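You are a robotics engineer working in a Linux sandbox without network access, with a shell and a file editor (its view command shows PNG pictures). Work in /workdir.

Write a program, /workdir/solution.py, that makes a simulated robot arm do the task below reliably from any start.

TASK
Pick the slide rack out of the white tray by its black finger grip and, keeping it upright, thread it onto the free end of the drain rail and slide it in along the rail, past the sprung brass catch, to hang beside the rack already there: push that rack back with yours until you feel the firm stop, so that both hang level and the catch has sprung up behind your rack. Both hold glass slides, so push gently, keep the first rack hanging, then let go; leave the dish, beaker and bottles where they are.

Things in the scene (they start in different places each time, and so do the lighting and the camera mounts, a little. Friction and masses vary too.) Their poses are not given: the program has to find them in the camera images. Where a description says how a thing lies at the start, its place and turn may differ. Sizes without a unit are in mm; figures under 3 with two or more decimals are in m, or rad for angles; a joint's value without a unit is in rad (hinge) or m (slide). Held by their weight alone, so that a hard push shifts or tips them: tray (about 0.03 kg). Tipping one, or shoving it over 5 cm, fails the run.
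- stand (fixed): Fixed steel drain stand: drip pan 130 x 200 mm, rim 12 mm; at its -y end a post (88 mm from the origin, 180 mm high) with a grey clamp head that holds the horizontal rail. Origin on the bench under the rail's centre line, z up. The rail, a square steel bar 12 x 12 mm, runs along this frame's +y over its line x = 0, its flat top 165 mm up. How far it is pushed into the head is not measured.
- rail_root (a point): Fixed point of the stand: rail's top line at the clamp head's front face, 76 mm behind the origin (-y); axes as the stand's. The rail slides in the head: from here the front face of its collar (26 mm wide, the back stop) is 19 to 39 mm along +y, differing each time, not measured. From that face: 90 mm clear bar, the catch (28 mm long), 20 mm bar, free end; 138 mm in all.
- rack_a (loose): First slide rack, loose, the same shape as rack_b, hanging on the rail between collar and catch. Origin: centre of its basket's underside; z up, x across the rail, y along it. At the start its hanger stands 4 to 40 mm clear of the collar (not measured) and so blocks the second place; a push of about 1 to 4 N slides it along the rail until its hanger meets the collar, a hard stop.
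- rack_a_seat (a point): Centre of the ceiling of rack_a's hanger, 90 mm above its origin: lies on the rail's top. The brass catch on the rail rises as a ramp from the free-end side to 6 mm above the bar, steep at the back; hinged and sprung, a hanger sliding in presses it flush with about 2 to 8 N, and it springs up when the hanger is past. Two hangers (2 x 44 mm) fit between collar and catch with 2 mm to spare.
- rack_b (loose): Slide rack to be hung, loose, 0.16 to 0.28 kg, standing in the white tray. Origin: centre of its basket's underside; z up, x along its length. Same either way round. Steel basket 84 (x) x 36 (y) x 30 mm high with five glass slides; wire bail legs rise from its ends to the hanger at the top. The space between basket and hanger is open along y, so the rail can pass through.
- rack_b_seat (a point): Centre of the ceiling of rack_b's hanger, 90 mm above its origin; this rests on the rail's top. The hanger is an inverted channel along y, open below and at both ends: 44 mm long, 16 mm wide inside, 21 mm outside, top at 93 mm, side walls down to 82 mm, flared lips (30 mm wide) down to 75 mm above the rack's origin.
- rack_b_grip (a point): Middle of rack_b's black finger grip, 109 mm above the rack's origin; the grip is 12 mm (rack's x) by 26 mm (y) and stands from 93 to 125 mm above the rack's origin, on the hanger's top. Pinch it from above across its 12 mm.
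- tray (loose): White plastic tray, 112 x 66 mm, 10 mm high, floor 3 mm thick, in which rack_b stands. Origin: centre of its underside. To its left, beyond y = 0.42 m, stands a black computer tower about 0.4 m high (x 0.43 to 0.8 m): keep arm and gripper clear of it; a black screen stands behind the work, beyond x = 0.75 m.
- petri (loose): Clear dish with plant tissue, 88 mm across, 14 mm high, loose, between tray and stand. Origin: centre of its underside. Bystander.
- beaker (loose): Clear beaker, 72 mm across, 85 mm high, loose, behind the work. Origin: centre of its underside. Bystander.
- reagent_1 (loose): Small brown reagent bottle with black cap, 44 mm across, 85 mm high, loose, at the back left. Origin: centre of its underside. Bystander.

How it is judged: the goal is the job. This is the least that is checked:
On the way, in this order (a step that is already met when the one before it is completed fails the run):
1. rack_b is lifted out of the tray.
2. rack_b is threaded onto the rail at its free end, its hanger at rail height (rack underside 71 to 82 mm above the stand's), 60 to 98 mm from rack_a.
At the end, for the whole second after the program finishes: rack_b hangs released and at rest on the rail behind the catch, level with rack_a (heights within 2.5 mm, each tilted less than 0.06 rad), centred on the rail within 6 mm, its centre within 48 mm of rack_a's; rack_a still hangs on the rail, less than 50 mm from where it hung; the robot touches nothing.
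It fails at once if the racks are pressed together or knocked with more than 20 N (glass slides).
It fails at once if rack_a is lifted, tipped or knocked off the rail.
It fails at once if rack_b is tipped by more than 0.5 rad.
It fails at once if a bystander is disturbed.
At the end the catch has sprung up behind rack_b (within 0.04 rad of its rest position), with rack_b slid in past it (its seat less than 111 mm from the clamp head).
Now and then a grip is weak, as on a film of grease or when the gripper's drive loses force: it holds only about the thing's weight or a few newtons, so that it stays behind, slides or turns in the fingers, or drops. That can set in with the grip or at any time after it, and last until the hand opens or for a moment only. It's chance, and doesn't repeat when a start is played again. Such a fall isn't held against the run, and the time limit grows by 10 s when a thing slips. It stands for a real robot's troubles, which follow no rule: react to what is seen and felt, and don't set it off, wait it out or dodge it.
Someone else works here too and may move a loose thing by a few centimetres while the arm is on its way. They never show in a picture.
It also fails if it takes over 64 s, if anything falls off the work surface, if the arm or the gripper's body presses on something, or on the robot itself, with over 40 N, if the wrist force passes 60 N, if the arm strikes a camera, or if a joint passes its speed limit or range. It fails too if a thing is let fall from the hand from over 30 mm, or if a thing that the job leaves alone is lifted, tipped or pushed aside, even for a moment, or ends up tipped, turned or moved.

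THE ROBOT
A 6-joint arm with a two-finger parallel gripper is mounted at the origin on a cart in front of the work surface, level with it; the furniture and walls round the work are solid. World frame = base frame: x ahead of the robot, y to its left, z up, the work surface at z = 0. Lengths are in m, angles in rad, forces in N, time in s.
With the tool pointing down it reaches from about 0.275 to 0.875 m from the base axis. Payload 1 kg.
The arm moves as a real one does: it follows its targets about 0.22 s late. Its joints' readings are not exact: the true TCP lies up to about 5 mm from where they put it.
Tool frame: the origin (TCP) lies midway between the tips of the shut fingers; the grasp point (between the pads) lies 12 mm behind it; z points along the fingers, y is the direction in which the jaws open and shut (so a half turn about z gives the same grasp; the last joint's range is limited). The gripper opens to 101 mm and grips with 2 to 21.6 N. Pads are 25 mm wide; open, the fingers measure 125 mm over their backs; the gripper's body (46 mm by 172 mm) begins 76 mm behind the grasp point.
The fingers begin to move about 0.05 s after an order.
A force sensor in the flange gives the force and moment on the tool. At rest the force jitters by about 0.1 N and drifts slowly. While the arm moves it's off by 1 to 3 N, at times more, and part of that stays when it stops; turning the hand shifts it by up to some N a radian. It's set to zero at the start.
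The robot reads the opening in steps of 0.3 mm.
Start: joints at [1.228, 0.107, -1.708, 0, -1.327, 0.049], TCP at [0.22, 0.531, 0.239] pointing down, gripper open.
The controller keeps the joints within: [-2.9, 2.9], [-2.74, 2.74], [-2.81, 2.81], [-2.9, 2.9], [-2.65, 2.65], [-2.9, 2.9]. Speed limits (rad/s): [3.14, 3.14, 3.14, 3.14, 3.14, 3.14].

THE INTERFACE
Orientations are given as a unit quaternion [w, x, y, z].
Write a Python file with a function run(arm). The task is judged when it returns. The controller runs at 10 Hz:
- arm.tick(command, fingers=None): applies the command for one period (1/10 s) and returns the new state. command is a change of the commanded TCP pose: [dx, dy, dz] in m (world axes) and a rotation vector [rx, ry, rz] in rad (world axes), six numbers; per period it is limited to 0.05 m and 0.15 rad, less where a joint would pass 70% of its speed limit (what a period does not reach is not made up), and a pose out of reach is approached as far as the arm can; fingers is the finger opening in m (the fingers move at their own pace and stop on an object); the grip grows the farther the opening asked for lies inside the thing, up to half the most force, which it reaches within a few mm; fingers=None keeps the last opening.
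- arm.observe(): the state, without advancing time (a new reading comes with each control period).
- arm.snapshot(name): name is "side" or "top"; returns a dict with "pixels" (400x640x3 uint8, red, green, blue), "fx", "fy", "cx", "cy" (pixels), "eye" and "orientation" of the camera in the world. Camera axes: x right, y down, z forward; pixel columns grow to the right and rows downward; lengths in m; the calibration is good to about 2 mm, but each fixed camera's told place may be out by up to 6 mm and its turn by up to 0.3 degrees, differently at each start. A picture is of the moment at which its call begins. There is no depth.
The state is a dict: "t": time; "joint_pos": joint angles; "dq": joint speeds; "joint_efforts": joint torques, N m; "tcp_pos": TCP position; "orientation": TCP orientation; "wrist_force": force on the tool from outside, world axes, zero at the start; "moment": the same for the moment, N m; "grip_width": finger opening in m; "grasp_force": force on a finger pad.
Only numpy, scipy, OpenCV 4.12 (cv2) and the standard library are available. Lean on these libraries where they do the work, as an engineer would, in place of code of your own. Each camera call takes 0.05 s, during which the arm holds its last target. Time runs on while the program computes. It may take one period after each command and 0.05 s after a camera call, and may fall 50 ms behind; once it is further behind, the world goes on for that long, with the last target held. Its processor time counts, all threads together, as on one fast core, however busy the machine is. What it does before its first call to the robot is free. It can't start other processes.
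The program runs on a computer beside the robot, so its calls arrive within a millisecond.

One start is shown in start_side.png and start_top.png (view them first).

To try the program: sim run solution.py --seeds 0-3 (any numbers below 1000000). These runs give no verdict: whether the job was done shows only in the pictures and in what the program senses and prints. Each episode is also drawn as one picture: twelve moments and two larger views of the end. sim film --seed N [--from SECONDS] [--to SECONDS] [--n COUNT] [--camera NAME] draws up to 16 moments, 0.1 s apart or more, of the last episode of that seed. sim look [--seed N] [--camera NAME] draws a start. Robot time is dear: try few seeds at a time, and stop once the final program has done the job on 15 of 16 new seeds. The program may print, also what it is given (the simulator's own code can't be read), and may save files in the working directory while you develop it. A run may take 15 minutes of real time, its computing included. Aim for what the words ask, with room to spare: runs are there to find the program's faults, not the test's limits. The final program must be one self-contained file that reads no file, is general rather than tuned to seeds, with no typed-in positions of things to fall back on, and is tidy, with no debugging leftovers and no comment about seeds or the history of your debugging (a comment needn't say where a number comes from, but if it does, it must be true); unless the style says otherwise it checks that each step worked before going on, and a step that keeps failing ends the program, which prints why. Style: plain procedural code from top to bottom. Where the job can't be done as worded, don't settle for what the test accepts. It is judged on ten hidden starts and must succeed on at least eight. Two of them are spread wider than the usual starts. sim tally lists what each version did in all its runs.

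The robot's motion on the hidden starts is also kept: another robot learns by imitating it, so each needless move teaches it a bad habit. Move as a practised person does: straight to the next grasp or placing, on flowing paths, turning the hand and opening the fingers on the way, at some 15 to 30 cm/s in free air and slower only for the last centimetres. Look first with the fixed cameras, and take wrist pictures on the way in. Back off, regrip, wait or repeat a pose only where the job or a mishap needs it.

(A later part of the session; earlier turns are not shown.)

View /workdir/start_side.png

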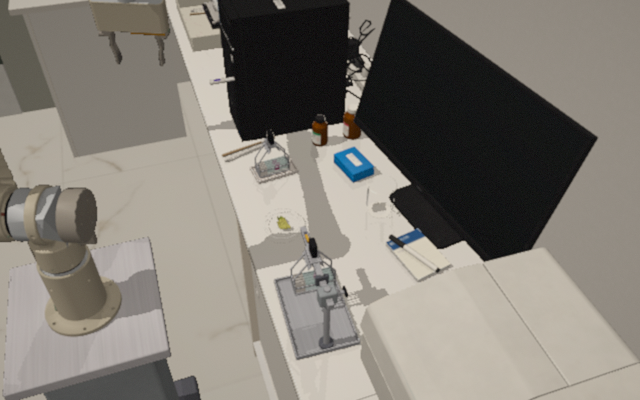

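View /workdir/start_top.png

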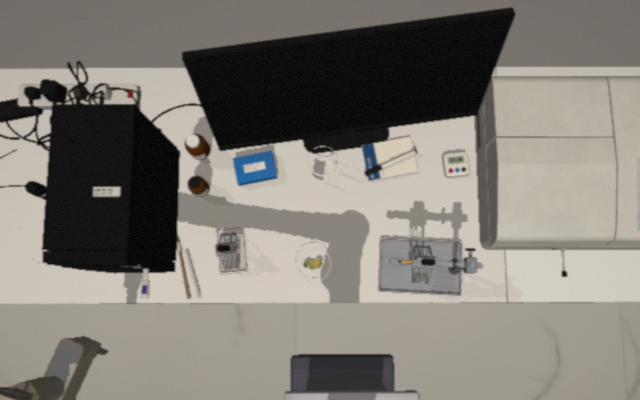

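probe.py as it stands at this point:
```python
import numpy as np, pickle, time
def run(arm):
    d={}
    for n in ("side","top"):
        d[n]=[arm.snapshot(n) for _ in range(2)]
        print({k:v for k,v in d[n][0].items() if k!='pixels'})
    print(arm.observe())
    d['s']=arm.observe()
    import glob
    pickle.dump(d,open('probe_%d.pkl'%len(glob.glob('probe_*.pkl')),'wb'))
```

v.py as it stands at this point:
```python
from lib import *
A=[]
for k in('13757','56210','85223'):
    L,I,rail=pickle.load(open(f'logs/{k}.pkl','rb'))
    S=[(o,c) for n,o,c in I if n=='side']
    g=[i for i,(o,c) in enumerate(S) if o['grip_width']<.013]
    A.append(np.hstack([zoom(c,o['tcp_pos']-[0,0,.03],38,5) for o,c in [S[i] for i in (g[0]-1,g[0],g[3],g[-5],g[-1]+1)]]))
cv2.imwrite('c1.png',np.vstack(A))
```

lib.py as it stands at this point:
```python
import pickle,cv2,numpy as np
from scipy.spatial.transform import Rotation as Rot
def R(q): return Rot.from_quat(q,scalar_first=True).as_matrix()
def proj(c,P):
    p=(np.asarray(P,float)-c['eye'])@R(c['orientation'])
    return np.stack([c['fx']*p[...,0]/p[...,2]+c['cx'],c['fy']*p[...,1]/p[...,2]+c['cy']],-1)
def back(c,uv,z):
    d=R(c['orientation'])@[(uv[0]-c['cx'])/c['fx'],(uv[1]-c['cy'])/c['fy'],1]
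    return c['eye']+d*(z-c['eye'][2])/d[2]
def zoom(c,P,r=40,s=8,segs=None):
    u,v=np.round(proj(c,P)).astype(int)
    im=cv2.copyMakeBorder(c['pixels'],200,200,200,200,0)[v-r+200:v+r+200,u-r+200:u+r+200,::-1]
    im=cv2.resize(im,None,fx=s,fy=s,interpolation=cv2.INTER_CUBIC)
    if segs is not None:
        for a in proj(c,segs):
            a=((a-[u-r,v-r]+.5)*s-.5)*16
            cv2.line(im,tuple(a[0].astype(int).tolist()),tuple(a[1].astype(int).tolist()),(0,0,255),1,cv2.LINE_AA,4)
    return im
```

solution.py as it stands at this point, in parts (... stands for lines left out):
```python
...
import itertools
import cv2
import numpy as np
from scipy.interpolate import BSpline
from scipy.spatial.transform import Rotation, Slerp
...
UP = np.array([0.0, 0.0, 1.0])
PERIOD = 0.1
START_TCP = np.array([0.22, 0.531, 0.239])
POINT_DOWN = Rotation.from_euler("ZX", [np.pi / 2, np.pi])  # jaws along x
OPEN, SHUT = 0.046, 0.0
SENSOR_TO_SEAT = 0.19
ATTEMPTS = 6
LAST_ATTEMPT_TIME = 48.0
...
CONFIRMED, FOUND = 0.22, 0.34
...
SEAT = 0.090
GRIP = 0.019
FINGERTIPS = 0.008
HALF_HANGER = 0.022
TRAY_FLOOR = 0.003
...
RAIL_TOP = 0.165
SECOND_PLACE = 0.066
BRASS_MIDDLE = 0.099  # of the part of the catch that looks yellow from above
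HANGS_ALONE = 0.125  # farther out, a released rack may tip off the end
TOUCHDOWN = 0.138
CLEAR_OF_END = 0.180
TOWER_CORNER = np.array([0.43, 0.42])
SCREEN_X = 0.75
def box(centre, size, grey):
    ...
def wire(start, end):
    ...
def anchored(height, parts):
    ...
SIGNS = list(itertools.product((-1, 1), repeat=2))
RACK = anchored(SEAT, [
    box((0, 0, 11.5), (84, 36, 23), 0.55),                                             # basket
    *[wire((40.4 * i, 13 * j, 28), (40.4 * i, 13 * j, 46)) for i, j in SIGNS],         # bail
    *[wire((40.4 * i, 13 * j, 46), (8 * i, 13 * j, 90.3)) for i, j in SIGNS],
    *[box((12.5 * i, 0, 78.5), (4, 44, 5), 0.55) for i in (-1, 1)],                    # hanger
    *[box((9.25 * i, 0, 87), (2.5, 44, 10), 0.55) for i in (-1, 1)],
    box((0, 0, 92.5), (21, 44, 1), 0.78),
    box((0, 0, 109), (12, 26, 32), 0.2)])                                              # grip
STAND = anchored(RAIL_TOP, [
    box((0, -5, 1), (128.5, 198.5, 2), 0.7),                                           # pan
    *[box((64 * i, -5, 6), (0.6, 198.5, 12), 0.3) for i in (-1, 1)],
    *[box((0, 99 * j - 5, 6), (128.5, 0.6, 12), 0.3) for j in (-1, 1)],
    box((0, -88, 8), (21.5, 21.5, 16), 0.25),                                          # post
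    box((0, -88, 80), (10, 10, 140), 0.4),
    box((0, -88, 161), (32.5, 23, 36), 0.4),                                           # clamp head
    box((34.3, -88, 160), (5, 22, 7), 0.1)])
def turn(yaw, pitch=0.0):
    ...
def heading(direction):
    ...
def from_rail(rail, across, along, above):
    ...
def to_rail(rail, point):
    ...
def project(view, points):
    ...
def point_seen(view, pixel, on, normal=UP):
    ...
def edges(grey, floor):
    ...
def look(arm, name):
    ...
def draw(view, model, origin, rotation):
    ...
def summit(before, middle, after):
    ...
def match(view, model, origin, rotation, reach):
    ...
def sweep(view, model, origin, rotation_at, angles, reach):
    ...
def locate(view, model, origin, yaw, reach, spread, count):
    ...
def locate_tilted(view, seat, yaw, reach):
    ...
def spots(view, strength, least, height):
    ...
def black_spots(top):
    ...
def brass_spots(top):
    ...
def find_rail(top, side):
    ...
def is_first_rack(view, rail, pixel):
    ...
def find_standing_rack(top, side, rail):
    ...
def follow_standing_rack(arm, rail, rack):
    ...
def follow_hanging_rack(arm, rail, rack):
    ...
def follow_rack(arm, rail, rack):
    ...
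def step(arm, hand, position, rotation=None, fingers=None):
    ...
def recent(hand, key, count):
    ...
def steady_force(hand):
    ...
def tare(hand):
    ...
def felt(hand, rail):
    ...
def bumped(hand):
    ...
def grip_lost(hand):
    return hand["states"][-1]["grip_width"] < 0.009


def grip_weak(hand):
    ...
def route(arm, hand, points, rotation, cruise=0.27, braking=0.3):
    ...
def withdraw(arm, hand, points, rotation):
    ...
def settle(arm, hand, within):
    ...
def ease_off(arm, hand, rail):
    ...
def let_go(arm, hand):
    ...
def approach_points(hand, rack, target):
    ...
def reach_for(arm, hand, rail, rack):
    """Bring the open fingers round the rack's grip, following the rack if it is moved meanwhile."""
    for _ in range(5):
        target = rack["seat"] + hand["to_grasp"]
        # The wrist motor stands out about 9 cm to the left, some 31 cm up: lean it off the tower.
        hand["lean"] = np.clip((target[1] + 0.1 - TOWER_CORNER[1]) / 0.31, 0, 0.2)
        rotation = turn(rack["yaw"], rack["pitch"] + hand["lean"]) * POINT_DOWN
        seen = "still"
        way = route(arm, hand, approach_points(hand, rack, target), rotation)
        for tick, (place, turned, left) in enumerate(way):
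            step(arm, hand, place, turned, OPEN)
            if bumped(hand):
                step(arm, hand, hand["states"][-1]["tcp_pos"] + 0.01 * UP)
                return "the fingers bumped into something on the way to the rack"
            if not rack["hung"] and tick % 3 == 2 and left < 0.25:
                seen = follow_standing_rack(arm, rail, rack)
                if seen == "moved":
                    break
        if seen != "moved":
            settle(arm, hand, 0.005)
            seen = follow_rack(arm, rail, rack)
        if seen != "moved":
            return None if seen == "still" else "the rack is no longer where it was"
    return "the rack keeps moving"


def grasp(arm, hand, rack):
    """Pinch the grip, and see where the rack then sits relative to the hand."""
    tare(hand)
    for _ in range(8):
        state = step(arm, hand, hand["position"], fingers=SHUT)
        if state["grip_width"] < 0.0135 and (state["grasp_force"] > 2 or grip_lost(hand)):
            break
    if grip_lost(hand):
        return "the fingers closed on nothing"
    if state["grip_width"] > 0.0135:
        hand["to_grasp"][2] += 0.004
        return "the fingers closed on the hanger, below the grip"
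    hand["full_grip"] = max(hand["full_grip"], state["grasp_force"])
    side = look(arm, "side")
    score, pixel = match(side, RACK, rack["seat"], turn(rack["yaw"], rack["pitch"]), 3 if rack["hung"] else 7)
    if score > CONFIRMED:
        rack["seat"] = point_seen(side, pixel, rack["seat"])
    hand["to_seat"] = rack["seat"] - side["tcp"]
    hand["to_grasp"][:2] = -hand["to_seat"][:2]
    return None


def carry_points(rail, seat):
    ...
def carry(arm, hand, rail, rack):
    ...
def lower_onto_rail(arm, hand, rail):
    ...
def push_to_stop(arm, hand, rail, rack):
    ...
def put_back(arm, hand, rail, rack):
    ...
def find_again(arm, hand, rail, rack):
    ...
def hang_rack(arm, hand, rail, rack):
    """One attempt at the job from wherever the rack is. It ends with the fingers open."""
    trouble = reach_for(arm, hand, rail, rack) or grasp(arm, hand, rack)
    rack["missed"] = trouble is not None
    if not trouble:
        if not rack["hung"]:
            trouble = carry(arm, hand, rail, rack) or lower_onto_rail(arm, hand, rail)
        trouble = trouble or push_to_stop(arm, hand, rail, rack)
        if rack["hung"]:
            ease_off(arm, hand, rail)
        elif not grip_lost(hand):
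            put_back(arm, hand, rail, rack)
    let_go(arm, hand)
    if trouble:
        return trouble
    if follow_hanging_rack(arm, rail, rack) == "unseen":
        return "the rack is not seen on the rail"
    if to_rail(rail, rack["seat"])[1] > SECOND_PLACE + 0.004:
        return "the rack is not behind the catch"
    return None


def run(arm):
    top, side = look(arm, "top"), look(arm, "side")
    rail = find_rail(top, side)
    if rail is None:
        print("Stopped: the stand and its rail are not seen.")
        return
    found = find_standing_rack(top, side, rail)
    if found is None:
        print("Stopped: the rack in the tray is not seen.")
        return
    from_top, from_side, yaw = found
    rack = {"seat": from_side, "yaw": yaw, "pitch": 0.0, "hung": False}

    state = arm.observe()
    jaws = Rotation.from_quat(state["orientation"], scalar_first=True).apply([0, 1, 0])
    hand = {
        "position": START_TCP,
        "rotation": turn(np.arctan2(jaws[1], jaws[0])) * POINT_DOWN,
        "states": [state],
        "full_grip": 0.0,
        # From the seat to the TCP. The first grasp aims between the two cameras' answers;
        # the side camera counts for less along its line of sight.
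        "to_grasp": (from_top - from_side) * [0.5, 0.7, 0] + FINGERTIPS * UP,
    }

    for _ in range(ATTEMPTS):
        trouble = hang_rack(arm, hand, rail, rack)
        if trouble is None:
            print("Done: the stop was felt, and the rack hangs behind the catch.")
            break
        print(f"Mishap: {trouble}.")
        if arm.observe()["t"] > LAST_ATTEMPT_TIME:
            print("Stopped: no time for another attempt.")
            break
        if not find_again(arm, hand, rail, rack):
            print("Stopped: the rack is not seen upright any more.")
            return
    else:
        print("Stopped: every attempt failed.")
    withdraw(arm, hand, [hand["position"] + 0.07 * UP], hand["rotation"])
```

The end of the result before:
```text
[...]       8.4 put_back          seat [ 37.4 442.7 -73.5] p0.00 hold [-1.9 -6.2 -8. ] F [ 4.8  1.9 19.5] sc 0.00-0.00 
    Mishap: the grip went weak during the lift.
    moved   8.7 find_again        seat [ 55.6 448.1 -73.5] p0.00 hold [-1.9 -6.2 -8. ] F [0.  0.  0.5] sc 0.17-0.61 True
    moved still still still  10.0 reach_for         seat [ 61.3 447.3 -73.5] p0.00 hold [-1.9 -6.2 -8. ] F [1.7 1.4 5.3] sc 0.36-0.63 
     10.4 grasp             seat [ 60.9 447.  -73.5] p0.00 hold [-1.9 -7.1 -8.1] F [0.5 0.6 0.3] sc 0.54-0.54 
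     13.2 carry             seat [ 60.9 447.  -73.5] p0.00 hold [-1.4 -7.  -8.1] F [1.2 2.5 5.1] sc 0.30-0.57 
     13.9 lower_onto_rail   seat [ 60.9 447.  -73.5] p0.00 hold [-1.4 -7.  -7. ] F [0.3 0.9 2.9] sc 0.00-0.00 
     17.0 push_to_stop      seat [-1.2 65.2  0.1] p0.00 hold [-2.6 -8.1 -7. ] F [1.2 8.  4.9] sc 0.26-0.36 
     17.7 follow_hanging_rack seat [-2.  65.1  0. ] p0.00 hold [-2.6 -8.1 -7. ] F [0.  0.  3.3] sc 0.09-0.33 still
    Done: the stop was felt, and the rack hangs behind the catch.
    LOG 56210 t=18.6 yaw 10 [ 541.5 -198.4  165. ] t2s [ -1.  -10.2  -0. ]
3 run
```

```bash
cd /workdir; python3 - <<'E'
s=open('solution.py').read()
def rep(a,b):
    global s
    assert s.count(a)==1,a
    s=s.replace(a,b)
rep('''    return hand["states"][-1]["grip_width"] < 0.009
''','''    return hand["states"][-1]["grip_width"] < 0.009 or hand["states"][-1]["grasp_force"] < 0.2
''')
rep('''(state["grasp_force"] > 2 or grip_lost(hand)):''','''(state["grasp_force"] > 2 or state["grip_width"] < 0.009):''')
rep('''            if not rack["hung"] and tick % 3 == 2 and left < 0.25:
                seen = follow_standing_rack(arm, rail, rack)
                if seen == "moved":
                    break
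        if seen != "moved":
            settle(arm, hand, 0.005)
''','''            if not rack["hung"] and tick % 2 and left < 0.2:
                seen = follow_standing_rack(arm, rail, rack)
                if seen == "moved" or (seen == "unseen" and left < 0.04):
                    break
        else:
            settle(arm, hand, 0.005)
''')
rep('''        seen = "still"
        way =''','''        way =''')
rep('''    if not trouble:
        if not rack["hung"]:''','''    if not rack["missed"]:
        if not rack["hung"]:''')
rep('''    state = arm.observe()
    jaws''','''    # Besides these, hand gets "lean", "to_seat" (from the TCP) and the tare values as the job goes on.
    state = arm.observe()
    jaws''')
rep('''        "position": START_TCP,''','''        "position": START_TCP,  # commanded, like the rotation''')
rep('"hung": False}','"hung": False, "missed": False}')
open('solution.py','w').write(s)
E
sed -n '/^# -* moving and/,$p' solution.py; python3 -m pyflakes solution.py; sim run solution.py --seeds 100-107
```

```text
# ---------------------------------------------------------------- moving and feeling

def step(arm, hand, position, rotation=None, fingers=None):
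    """Command one period towards a pose, within the controller's limits."""
    move = position - hand["position"]
    move *= 0.045 / max(np.linalg.norm(move), 0.045)
    twist = np.zeros(3) if rotation is None else (rotation * hand["rotation"].inv()).as_rotvec()
    twist *= 0.12 / max(np.linalg.norm(twist), 0.12)
    hand["position"] = hand["position"] + move
    hand["rotation"] = Rotation.from_rotvec(twist) * hand["rotation"]
    hand["states"].append(arm.tick(np.r_[move, twist], fingers))
    return hand["states"][-1]


def recent(hand, key, count):
    """The last readings of one kind, oldest first."""
    return np.array([state[key] for state in hand["states"][-count:]])


def steady_force(hand):
    return np.median(recent(hand, "wrist_force", 7), axis=0)


def tare(hand):
    """Take the present lift and moment as those without contact."""
    hand["free_lift"] = steady_force(hand)[2]
    hand["free_moment"] = np.median(recent(hand, "moment", 7), axis=0)


def felt(hand, rail):
    """The force on the hanger across, along and up from the rail.

    The level parts are taken from the moment, which is the less noisy reading.
    """
    state = hand["states"][-1]
    about_x, about_y, _ = (state["moment"] - hand["free_moment"]) @ rail["axes"] / SENSOR_TO_SEAT
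    return -about_y, about_x, state["wrist_force"][2] - hand["free_lift"]


def bumped(hand):
    return np.linalg.norm(hand["states"][-1]["wrist_force"] - steady_force(hand)) > 7.0


def grip_lost(hand):
    return hand["states"][-1]["grip_width"] < 0.009 or hand["states"][-1]["grasp_force"] < 0.2


def grip_weak(hand):
    return hand["states"][-1]["grasp_force"] < 0.85 * hand["full_grip"]


def route(arm, hand, points, rotation, cruise=0.27, braking=0.3):
    """Yield for each period the place and rotation on a smooth path, and the length still to go.

    The path is the spline with the given control points. It goes by the clock, so that
    pictures can be taken on the way.
    """
    degree = min(3, len(points) - 1)
    knots = np.r_[[0] * degree, np.linspace(0, 1, len(points) - degree + 1), [1] * degree]
    curve = BSpline(knots, np.array(points), degree)(np.linspace(0, 1, 200))
    done = np.r_[0, np.cumsum(np.linalg.norm(np.diff(curve, axis=0), axis=1) + 1e-9)]
    left = done[-1] - done
    speed = np.minimum(cruise, np.sqrt(0.015 ** 2 + 2 * np.minimum(0.7 * done, braking * left)))
    times = np.r_[0, np.cumsum(2 * np.diff(done) / (speed[1:] + speed[:-1]))]
    turning = Slerp([0, 1], Rotation.concatenate([hand["rotation"], rotation]))
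    elapsed, clock = 0.0, arm.observe()["t"] - PERIOD
    while elapsed < times[-1]:
        now = arm.observe()["t"]
        elapsed, clock = elapsed + min(now - clock, 1.6 * PERIOD), now
        part = min(1.0, np.interp(elapsed, times, done) / (0.8 * done[-1]))
        yield (np.array([np.interp(elapsed, times, axis) for axis in curve.T]), turning(part),
               np.interp(elapsed, times, left))


def withdraw(arm, hand, points, rotation):
    """Move the open hand up and away along a path."""
    for place, turned, _ in route(arm, hand, [hand["position"], *points], rotation, braking=0.5):
        step(arm, hand, place, turned, OPEN)
    settle(arm, hand, 0.01)


def settle(arm, hand, within):
    """Give the arm a moment to catch up with its target."""
    for _ in range(5):
        if np.linalg.norm(hand["states"][-1]["tcp_pos"] - hand["position"]) < within:
            return
        step(arm, hand, hand["position"])


def ease_off(arm, hand, rail):
    """Stop pushing along the rail, so that the hand doesn't jump when the fingers open."""
    place = hand["states"][-1]["tcp_pos"]
    for _ in range(5):
        step(arm, hand, place + 0.0002 * felt(hand, rail)[1] * rail["axes"][:, 1])
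        if felt(hand, rail)[1] < 3.5:
            break


def let_go(arm, hand):
    """Open the fingers until they are clear of the grip."""
    for _ in range(6):
        if step(arm, hand, hand["position"], fingers=OPEN)["grip_width"] > 0.026:
            break
    del hand["states"][:-1]  # forces from before the release are no guide to a bump


# ---------------------------------------------------------------- the steps of the job
# Each returns None if it worked, and otherwise what went wrong.

def approach_points(hand, rack, target):
    """Control points of the way to a grasp: round the tower, and down from above."""
    here = hand["position"]
    points = [here]
    aside = turn(-rack["yaw"]).apply(here - target)
    if abs(aside[0]) < 0.008 and abs(aside[1]) < 0.04:
        return points + [target + 0.5 * max(aside[2], 0) * UP, target]
    if here[1] > TOWER_CORNER[1]:
        points.append(np.r_[TOWER_CORNER - [0.16, 0.13], here[2]])
    if aside[2] < 0.04:
        points += [here + (0.06 - aside[2]) * UP] * 2
    return points + [target + np.clip(aside[2], 0.06, 0.1) * UP, target + 0.04 * UP, target]


def reach_for(arm, hand, rail, rack):
    """Bring the open fingers round the rack's grip, following the rack if it is moved meanwhile."""
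    for _ in range(5):
        target = rack["seat"] + hand["to_grasp"]
        # The wrist motor stands out about 9 cm to the left, some 31 cm up: lean it off the tower.
        hand["lean"] = np.clip((target[1] + 0.1 - TOWER_CORNER[1]) / 0.31, 0, 0.2)
        rotation = turn(rack["yaw"], rack["pitch"] + hand["lean"]) * POINT_DOWN
        way = route(arm, hand, approach_points(hand, rack, target), rotation)
        for tick, (place, turned, left) in enumerate(way):
            step(arm, hand, place, turned, OPEN)
            if bumped(hand):
                step(arm, hand, hand["states"][-1]["tcp_pos"] + 0.01 * UP)
                return "the fingers bumped into something on the way to the rack"
            if not rack["hung"] and tick % 2 and left < 0.2:
                seen = follow_standing_rack(arm, rail, rack)
                if seen == "moved" or (seen == "unseen" and left < 0.04):
                    break
        else:
            settle(arm, hand, 0.005)
            seen = follow_rack(arm, rail, rack)
        if seen != "moved":
            return None if seen == "still" else "the rack is no longer where it was"
    return "the rack keeps moving"


def grasp(arm, hand, rack):
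    """Pinch the grip, and see where the rack then sits relative to the hand."""
    tare(hand)
    for _ in range(8):
        state = step(arm, hand, hand["position"], fingers=SHUT)
        if state["grip_width"] < 0.0135 and (state["grasp_force"] > 2 or state["grip_width"] < 0.009):
            break
    if grip_lost(hand):
        return "the fingers closed on nothing"
    if state["grip_width"] > 0.0135:
        hand["to_grasp"][2] += 0.004
        return "the fingers closed on the hanger, below the grip"
    hand["full_grip"] = max(hand["full_grip"], state["grasp_force"])
    side = look(arm, "side")
    score, pixel = match(side, RACK, rack["seat"], turn(rack["yaw"], rack["pitch"]), 3 if rack["hung"] else 7)
    if score > CONFIRMED:
        rack["seat"] = point_seen(side, pixel, rack["seat"])
    hand["to_seat"] = rack["seat"] - side["tcp"]
    hand["to_grasp"][:2] = -hand["to_seat"][:2]
    return None


def carry_points(rail, seat):
    """Control points of the seat's way: up, round the rail's end, over it and down onto it."""
    across, along, above = to_rail(rail, seat)
    high = 0.02
    if along < CLEAR_OF_END - 0.015 and abs(across) < 0.07:
        leaving = [(across, along, above + 0.02)] * 2 + [(across, CLEAR_OF_END + 0.02, above + 0.02)] * 2
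    else:
        leaving = [(across, along, above + 0.03), (across, along, above + 0.06)]
    if along < CLEAR_OF_END + 0.02:
        leaving.append((across, CLEAR_OF_END + 0.02, high))
    lining_up = np.clip(along - 0.03, CLEAR_OF_END + 0.015, CLEAR_OF_END + 0.06)
    arriving = [(0, lining_up, high), (0, CLEAR_OF_END - 0.01, high), (0, TOUCHDOWN, high - 0.004),
                (0, TOUCHDOWN, 0.004)]
    return [seat] + [from_rail(rail, *point) for point in leaving + arriving]


def carry(arm, hand, rail, rack):
    """Lift the rack and thread it over the rail's end, steering by the side camera."""
    start = rack["seat"]
    gripped_at, seen_at = hand["to_seat"].copy(), hand["to_seat"].copy()
    rotation = turn(rail["yaw"], hand["lean"]) * POINT_DOWN
    way = route(arm, hand, carry_points(rail, start), rotation, cruise=0.25, braking=0.1)
    for tick, (place, turned, left) in enumerate(way):
        hand["to_seat"] += 0.6 * (seen_at - hand["to_seat"])
        state = step(arm, hand, place - hand["to_seat"], turned)
        seat = state["tcp_pos"] + seen_at
        if grip_lost(hand):
            return "the rack slipped out of the fingers"
        if bumped(hand):
            return "the rack bumped into something on the way to the rail"
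        if grip_weak(hand) and np.hypot(*(seat - start)[:2]) < 0.3 * left:
            return "the grip went weak during the lift"
        if tick % 2 and left < 0.12:
            side = look(arm, "side")
            score, pixel = match(side, RACK, seat, turned * POINT_DOWN.inv() * turn(0, -hand["lean"]), 7)
            if score > CONFIRMED:
                # Lower and nearer look alike: a little is the arm's error, the rest is slip.
                expected = side["tcp"] + gripped_at
                sunk = expected[2] - point_seen(side, pixel, expected, rail["axes"][:, 1])[2]
                seen_at = point_seen(side, pixel, expected - max(0, sunk - 0.003) * UP) - side["tcp"]
    return None


def lower_onto_rail(arm, hand, rail):
    """Lower the hanger until it rests on the rail, giving way sideways if a lip touches first."""
    tare(hand)
    while to_rail(rail, hand["position"] + hand["to_seat"])[2] > -0.012:
        if grip_lost(hand):
            return "the rack slipped out of the fingers"
        sideways, _, upward = felt(hand, rail)
        sunk = -np.diff(recent(hand, "tcp_pos", 2)[:, 2])[0]
        on_lip = abs(sideways) > max(1.0, 0.5 * upward)
        if upward > 8 or (upward > 2 and (sunk < 0.0007 or upward > 3) and not on_lip):
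            hand["to_seat"][2] = RAIL_TOP - hand["states"][-1]["tcp_pos"][2]
            return None
        give = 0.0003 * np.clip(sideways, -3, 3) * on_lip
        hand["to_seat"] -= give * rail["axes"][:, 0]
        step(arm, hand, hand["position"] + rail["axes"] @ [give, 0, -0.0012 * (upward < 4)])
    return "the hanger did not meet the rail"


def push_to_stop(arm, hand, rail, rack):
    """Slide the rack over the catch and against the first one, until the collar stops both."""
    rotation = turn(rail["yaw"], hand["lean"]) * POINT_DOWN
    across, along, _ = to_rail(rail, hand["position"] + hand["to_seat"])
    above, slip, sliding_forces = 0.0015, 0.0, [0.0]
    for tick in itertools.count():
        along -= np.clip(0.4 * (along - SECOND_PLACE), 0.0013, min(0.002 + 0.001 * tick, 0.005))
        state = step(arm, hand, from_rail(rail, across, along, above) - hand["to_seat"], rotation)
        seat = state["tcp_pos"] + hand["to_seat"]
        if tick % 2:
            side = look(arm, "side")
            score, pixel = match(side, RACK, seat, turn(rail["yaw"]), 5)
            if score > CONFIRMED:
                shift = (point_seen(side, pixel, seat) - seat) * (1.0 if tick == 1 else 0.7)
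                hand["to_seat"] += shift
                seat += shift
                along += shift @ rail["axes"][:, 1]
                slip += shift @ rail["axes"][:, 1] * (tick > 1)
        gap = to_rail(rail, seat)[1] - SECOND_PLACE
        if rack["hung"] or gap < HANGS_ALONE - SECOND_PLACE or grip_lost(hand):
            rack.update(seat=seat, hung=True)

        sideways, resistance, upward = felt(hand, rail)
        across = 0.95 * across + 0.0002 * (sideways - np.clip(sideways, -1.0, 1.0))
        above = min(above + 0.0003 * (upward > 8), 0.004)
        advance = -np.diff(recent(hand, "tcp_pos", 3) @ rail["axes"][:, 1])
        if advance[-1] > 0.0007:
            sliding_forces.append(resistance)
        firm = np.clip(np.median(sliding_forces[-5:]) + 3, 7, 9)

        # At the stop either the hand stalls, or the pads begin to slide under a firm push.
        stalled = resistance > firm and advance.sum() < 0.0008
        if gap < 0.004 and (stalled or resistance > firm + 2 or (resistance > 6 and slip > 0.004)):
            return None
        # Near the free end a little more slip is borne, so as to let go farther in.
        if grip_lost(hand) or slip > (0.007 if gap < 2 * HALF_HANGER else 0.013):
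            return "the rack slid in the fingers"
        if resistance > 13:
            return "the rack jammed on the rail"
        if gap < -0.007 or along < SECOND_PLACE - 0.025:
            return "no firm stop was felt"


def put_back(arm, hand, rail, rack):
    """Return the held rack to where it stood, unless it is lost on the way."""
    tcp = hand["states"][-1]["tcp_pos"]
    home = rack["seat"] + hand["to_grasp"]
    way_out = [point - hand["to_seat"] for point in carry_points(rail, rack["seat"])[1:-2]]
    if np.hypot(*(hand["position"] - home)[:2]) < 0.05:
        way_out = [home + np.clip(tcp[2] - home[2], 0, 0.03) * UP]
    elif to_rail(rail, hand["position"] + hand["to_seat"])[1] > CLEAR_OF_END + 0.02:
        way_out = way_out[:2]
    rotation = turn(rack["yaw"], rack["pitch"] + hand["lean"]) * POINT_DOWN
    for place, turned, _ in route(arm, hand, [hand["position"], *way_out[::-1], home], rotation, braking=0.1):
        state = step(arm, hand, place, turned)
        if grip_lost(hand) or bumped(hand):
            step(arm, hand, state["tcp_pos"])
            return
    settle(arm, hand, 0.002)


def find_again(arm, hand, rail, rack):
    """Find the rack after a mishap: where it was let go, or else with the arm drawn back."""
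    was_at = rack["seat"]
    if not rack["missed"] and follow_rack(arm, rail, rack) != "unseen":
        if rack["hung"] or np.linalg.norm(rack["seat"] - was_at) < 0.025:
            return True
    here = hand["position"]
    aside = np.array([TOWER_CORNER[0] - 0.14, min(here[1], TOWER_CORNER[1] - 0.12), 0.25])
    withdraw(arm, hand, [np.r_[here[:2], 0.25]] * 2 + [aside], POINT_DOWN)
    top, side = look(arm, "top"), look(arm, "side")
    found = find_standing_rack(top, side, rail)
    if found is None:
        return rack["hung"] and follow_hanging_rack(arm, rail, rack) != "unseen"
    from_top, from_side, yaw = found
    _, from_side, pitch = locate_tilted(side, from_side, yaw, 4)
    seat = point_seen(side, project(side, from_side), from_top + rail["top_to_side"], np.array([0.0, 1.0, 0.0]))
    if seat[2] < SEAT + TRAY_FLOOR + 0.004:
        seat = point_seen(side, project(side, from_side), (SEAT + TRAY_FLOOR / 2) * UP)
    rack.update(seat=seat, yaw=yaw, pitch=pitch if abs(pitch) > 0.06 else 0.0, hung=False)
    return True


def hang_rack(arm, hand, rail, rack):
    """One attempt at the job from wherever the rack is. It ends with the fingers open."""
    trouble = reach_for(arm, hand, rail, rack) or grasp(arm, hand, rack)
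    rack["missed"] = trouble is not None
    if not rack["missed"]:
        if not rack["hung"]:
            trouble = carry(arm, hand, rail, rack) or lower_onto_rail(arm, hand, rail)
        trouble = trouble or push_to_stop(arm, hand, rail, rack)
        if rack["hung"]:
            ease_off(arm, hand, rail)
        elif not grip_lost(hand):
            put_back(arm, hand, rail, rack)
    let_go(arm, hand)
    if trouble:
        return trouble
    if follow_hanging_rack(arm, rail, rack) == "unseen":
        return "the rack is not seen on the rail"
    if to_rail(rail, rack["seat"])[1] > SECOND_PLACE + 0.004:
        return "the rack is not behind the catch"
    return None


def run(arm):
    top, side = look(arm, "top"), look(arm, "side")
    rail = find_rail(top, side)
    if rail is None:
        print("Stopped: the stand and its rail are not seen.")
        return
    found = find_standing_rack(top, side, rail)
    if found is None:
        print("Stopped: the rack in the tray is not seen.")
        return
    from_top, from_side, yaw = found
    rack = {"seat": from_side, "yaw": yaw, "pitch": 0.0, "hung": False, "missed": False}

    # Besides these, hand gets "lean", "to_seat" (from the TCP) and the tare values as the job goes on.
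    state = arm.observe()
    jaws = Rotation.from_quat(state["orientation"], scalar_first=True).apply([0, 1, 0])
    hand = {
        "position": START_TCP,  # commanded, like the rotation
        "rotation": turn(np.arctan2(jaws[1], jaws[0])) * POINT_DOWN,
        "states": [state],
        "full_grip": 0.0,
        # From the seat to the TCP. The first grasp aims between the two cameras' answers;
        # the side camera counts for less along its line of sight.
        "to_grasp": (from_top - from_side) * [0.5, 0.7, 0] + FINGERTIPS * UP,
    }

    for _ in range(ATTEMPTS):
        trouble = hang_rack(arm, hand, rail, rack)
        if trouble is None:
            print("Done: the stop was felt, and the rack hangs behind the catch.")
            break
        print(f"Mishap: {trouble}.")
        if arm.observe()["t"] > LAST_ATTEMPT_TIME:
            print("Stopped: no time for another attempt.")
            break
        if not find_again(arm, hand, rail, rack):
            print("Stopped: the rack is not seen upright any more.")
            return
    else:
        print("Stopped: every attempt failed.")
    withdraw(arm, hand, [hand["position"] + 0.07 * UP], hand["rotation"])
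seed 100: ran (12.52 s, 0.42 s of it while the program computed)
  peaks (forces smoothed over 0.04 s; joint_speed as a share of its limit): {'wrist_N': 7.33, 'joint_speed': 0.26}
  printed:
    Done: the stop was felt, and the rack hangs behind the catch.
seed 101: ran (12.59 s, 0.19 s of it while the program computed)
  peaks (forces smoothed over 0.04 s; joint_speed as a share of its limit): {'wrist_N': 7.98, 'joint_speed': 0.21}
  printed:
    Done: the stop was felt, and the rack hangs behind the catch.
seed 102: ran (12.49 s, 0.34 s of it while the program computed)
  peaks (forces smoothed over 0.04 s; joint_speed as a share of its limit): {'wrist_N': 7.44, 'joint_speed': 0.23}
  printed:
    Done: the stop was felt, and the rack hangs behind the catch.
seed 103: ran (13.65 s, 0.2 s of it while the program computed)
  peaks (forces smoothed over 0.04 s; joint_speed as a share of its limit): {'wrist_N': 8.17, 'joint_speed': 0.23}
  printed:
    Mishap: the rack slid in the fingers.
    Done: the stop was felt, and the rack hangs behind the catch.
seed 104: ran (12.24 s, 0.14 s of it while the program computed)
  peaks (forces smoothed over 0.04 s; joint_speed as a share of its limit): {'wrist_N': 8.23, 'joint_speed': 0.29}
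  printed:
    Done: the stop was felt, and the rack hangs behind the catch.
seed 105: ran (12.53 s, 0.13 s of it while the program computed)
  peaks (forces smoothed over 0.04 s; joint_speed as a share of its limit): {'wrist_N': 8.32, 'joint_speed': 0.23}
  printed:
    Done: the stop was felt, and the rack hangs behind the catch.
seed 106: ran (1.67 s, 0.27 s of it while the program computed)
  peaks (forces smoothed over 0.04 s; joint_speed as a share of its limit): {'wrist_N': 0.38, 'joint_speed': 0.0}
  printed:
    Stopped: the stand and its rail are not seen.
seed 107: ran (13.62 s, 0.07 s of it while the program computed)
  peaks (forces smoothed over 0.04 s; joint_speed as a share of its limit): {'wrist_N': 7.51, 'joint_speed': 0.22}
  printed:
    Mishap: the grip went weak during the lift.
    Done: the stop was felt, and the rack hangs behind the catch.
seed 100 drawn, picture: /workdir/pics/film_49_100.png
seed 101 drawn, picture: /workdir/pics/film_49_101.png
seed 102 drawn, picture: /workdir/pics/film_49_102.png
seed 103 drawn, picture: /workdir/pics/film_49_103.png
seed 104 drawn, picture: /workdir/pics/film_49_104.png
seed 105 drawn, picture: /workdir/pics/film_49_105.png
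seed 107 drawn, picture: /workdir/pics/film_49_107.png
8 run
```

```bash
cd /workdir; sim run probe.py --seeds 106 >/dev/null; ls probe_*; cat > v.py <<'E'
import solution as S,pickle
from solution import *
d=pickle.load(open('probe_8.pkl','rb'))
class A:
    def observe(s): return d['s']
    def snapshot(s,n): return d[n][0]
top,side=look(A(),'top'),look(A(),'side')
im=cv2.resize(top['pixels'][...,::-1],None,fx=3,fy=3,interpolation=cv2.INTER_CUBIC)
for i,(p,_) in enumerate(black_spots(top)): cv2.putText(im,str(i),tuple((p*3).astype(int).tolist()),0,.6,(0,0,255),1)
for i,(p,_) in enumerate(brass_spots(top)): cv2.putText(im,str(i),tuple((p*3).astype(int).tolist()),0,.6,(255,0,0),1)
cv2.imwrite('c1.png',im[200:1000,400:1800])
lo=S.locate
def locate(v,m,*a):
    r=lo(v,m,*a);print(a[:2],r);return r
S.locate=locate;find_rail(top,side)
E
python3 v.py
```

View /workdir/c1.png

```text
probe_0.pkl
probe_1.pkl
probe_2.pkl
probe_3.pkl
probe_4.pkl
probe_5.pkl
probe_6.pkl
probe_7.pkl
probe_8.pkl
(array([ 0.55553516, -0.20899015,  0.165     ]), np.float64(-0.014893850699742629)) (np.float32(0.44328725), array([ 0.5572788 , -0.19992861,  0.165     ]), np.float64(-0.02563598306544621))
(array([ 0.5572788 , -0.19992861,  0.165     ]), np.float64(-0.02563598306544621)) (np.float32(0.15952507), array([ 0.55749425, -0.20130008,  0.165     ]), np.float64(-0.010635983065446209))
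(array([ 0.69825197, -0.03838217,  0.165     ]), np.float64(1.7780094656511656)) (np.float32(0.03633094), array([ 0.68381755, -0.03781675,  0.165     ]), np.float64(1.7280094656511655))
(array([0.65015018, 0.25087192, 0.165     ]), np.float64(-3.0315141935342336)) (np.float32(0.14631137), array([0.65664859, 0.23504147, 0.165     ]), np.float64(-3.0372843716734432))
(array([0.67405794, 0.24832142, 0.165     ]), np.float64(2.8189562428380626)) (np.float32(0.12129982), array([0.66757476, 0.2426929 , 0.165     ]), np.float64(2.7689562428380627))
(array([0.61687625, 0.2349802 , 0.165     ]), np.float64(-2.360531258961952)) (np.float32(0.049514264), array([0.61828505, 0.24542849, 0.165     ]), np.float64(-2.4105312589619516))
(array([0.62847113, 0.27569261, 0.165     ]), np.float64(-2.755946461937376)) (np.float32(0.09368245), array([0.64094317, 0.26725441, 0.165     ]), np.float64(-2.805946461937376))
(array([0.67915353, 0.27133234, 0.165     ]), np.float64(2.5843065856755616)) (np.float32(0.1372433), array([0.6563456, 0.2536065, 0.165    ]), np.float64(2.5343065856755618))
(array([0.59440653, 0.23364136, 0.165     ]), np.float64(-1.7473524909769007)) (np.float32(0.05966344), array([0.57934216, 0.24029361, 0.165     ]), np.float64(-1.72182814472586))
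(array([0.64074241, 0.26927603, 0.165     ]), np.float64(0.3434938958492718)) (np.float32(0.17242329), array([0.64974287, 0.26489256, 0.165     ]), np.float64(0.3369913487341843))
(array([0.67778248, 0.31865438, 0.165     ]), np.float64(1.510933071009528)) (np.float32(0.09128047), array([0.6858438 , 0.30998628, 0.165     ]), np.float64(1.5473179992359989))
(array([0.67461247, 0.34086157, 0.165     ]), np.float64(1.9142377185330584)) (np.float32(0.07499995), array([0.66183281, 0.32075895, 0.165     ]), np.float64(1.9203487093255713))
(array([0.62029704, 0.26602718, 0.165     ]), np.float64(-0.028320723669182913)) (np.float32(0.14931467), array([0.64585341, 0.26729346, 0.165     ]), np.float64(0.02167927633081709))
(array([0.6685582 , 0.29106274, 0.165     ]), np.float64(0.9853932597266172)) (np.float32(0.09951208), array([0.69018301, 0.27730618, 0.165     ]), np.float64(0.97312375610337))
(array([0.62274149, 0.26601131, 0.165     ]), np.float64(0.015334535362293525)) (np.float32(0.16334523), array([0.64514433, 0.26798202, 0.165     ]), np.float64(0.06533453536229353))
```

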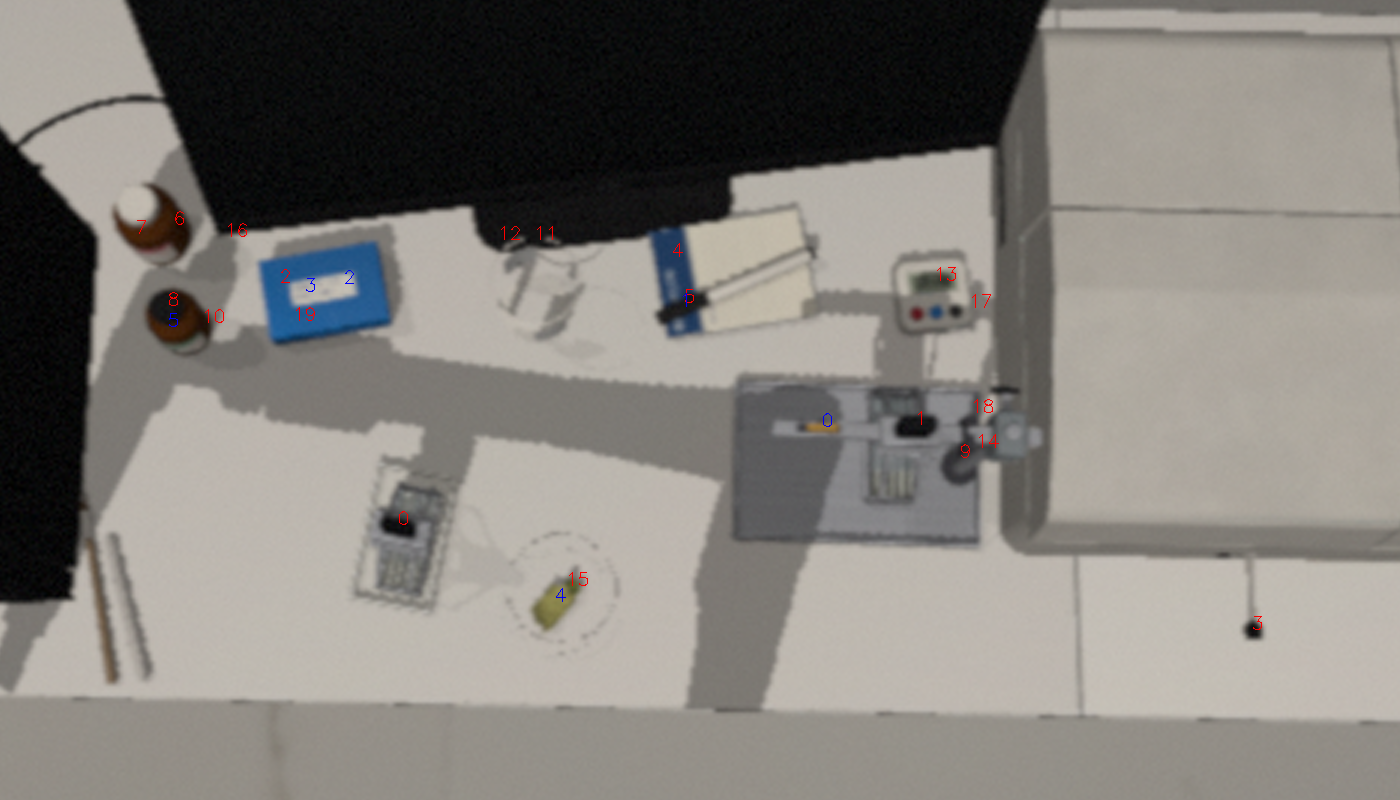

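```bash
cd /workdir; cat > v.py <<'E'
from lib import *
d=pickle.load(open('probe_8.pkl','rb'))
cv2.imwrite('c1.png',np.hstack([zoom(d['side'][0],[.557,-.2,.12],80,6),zoom(d['top'][0],[.557,-.2,.12],80,6)]))
E
python3 v.py
```

View /workdir/c1.png

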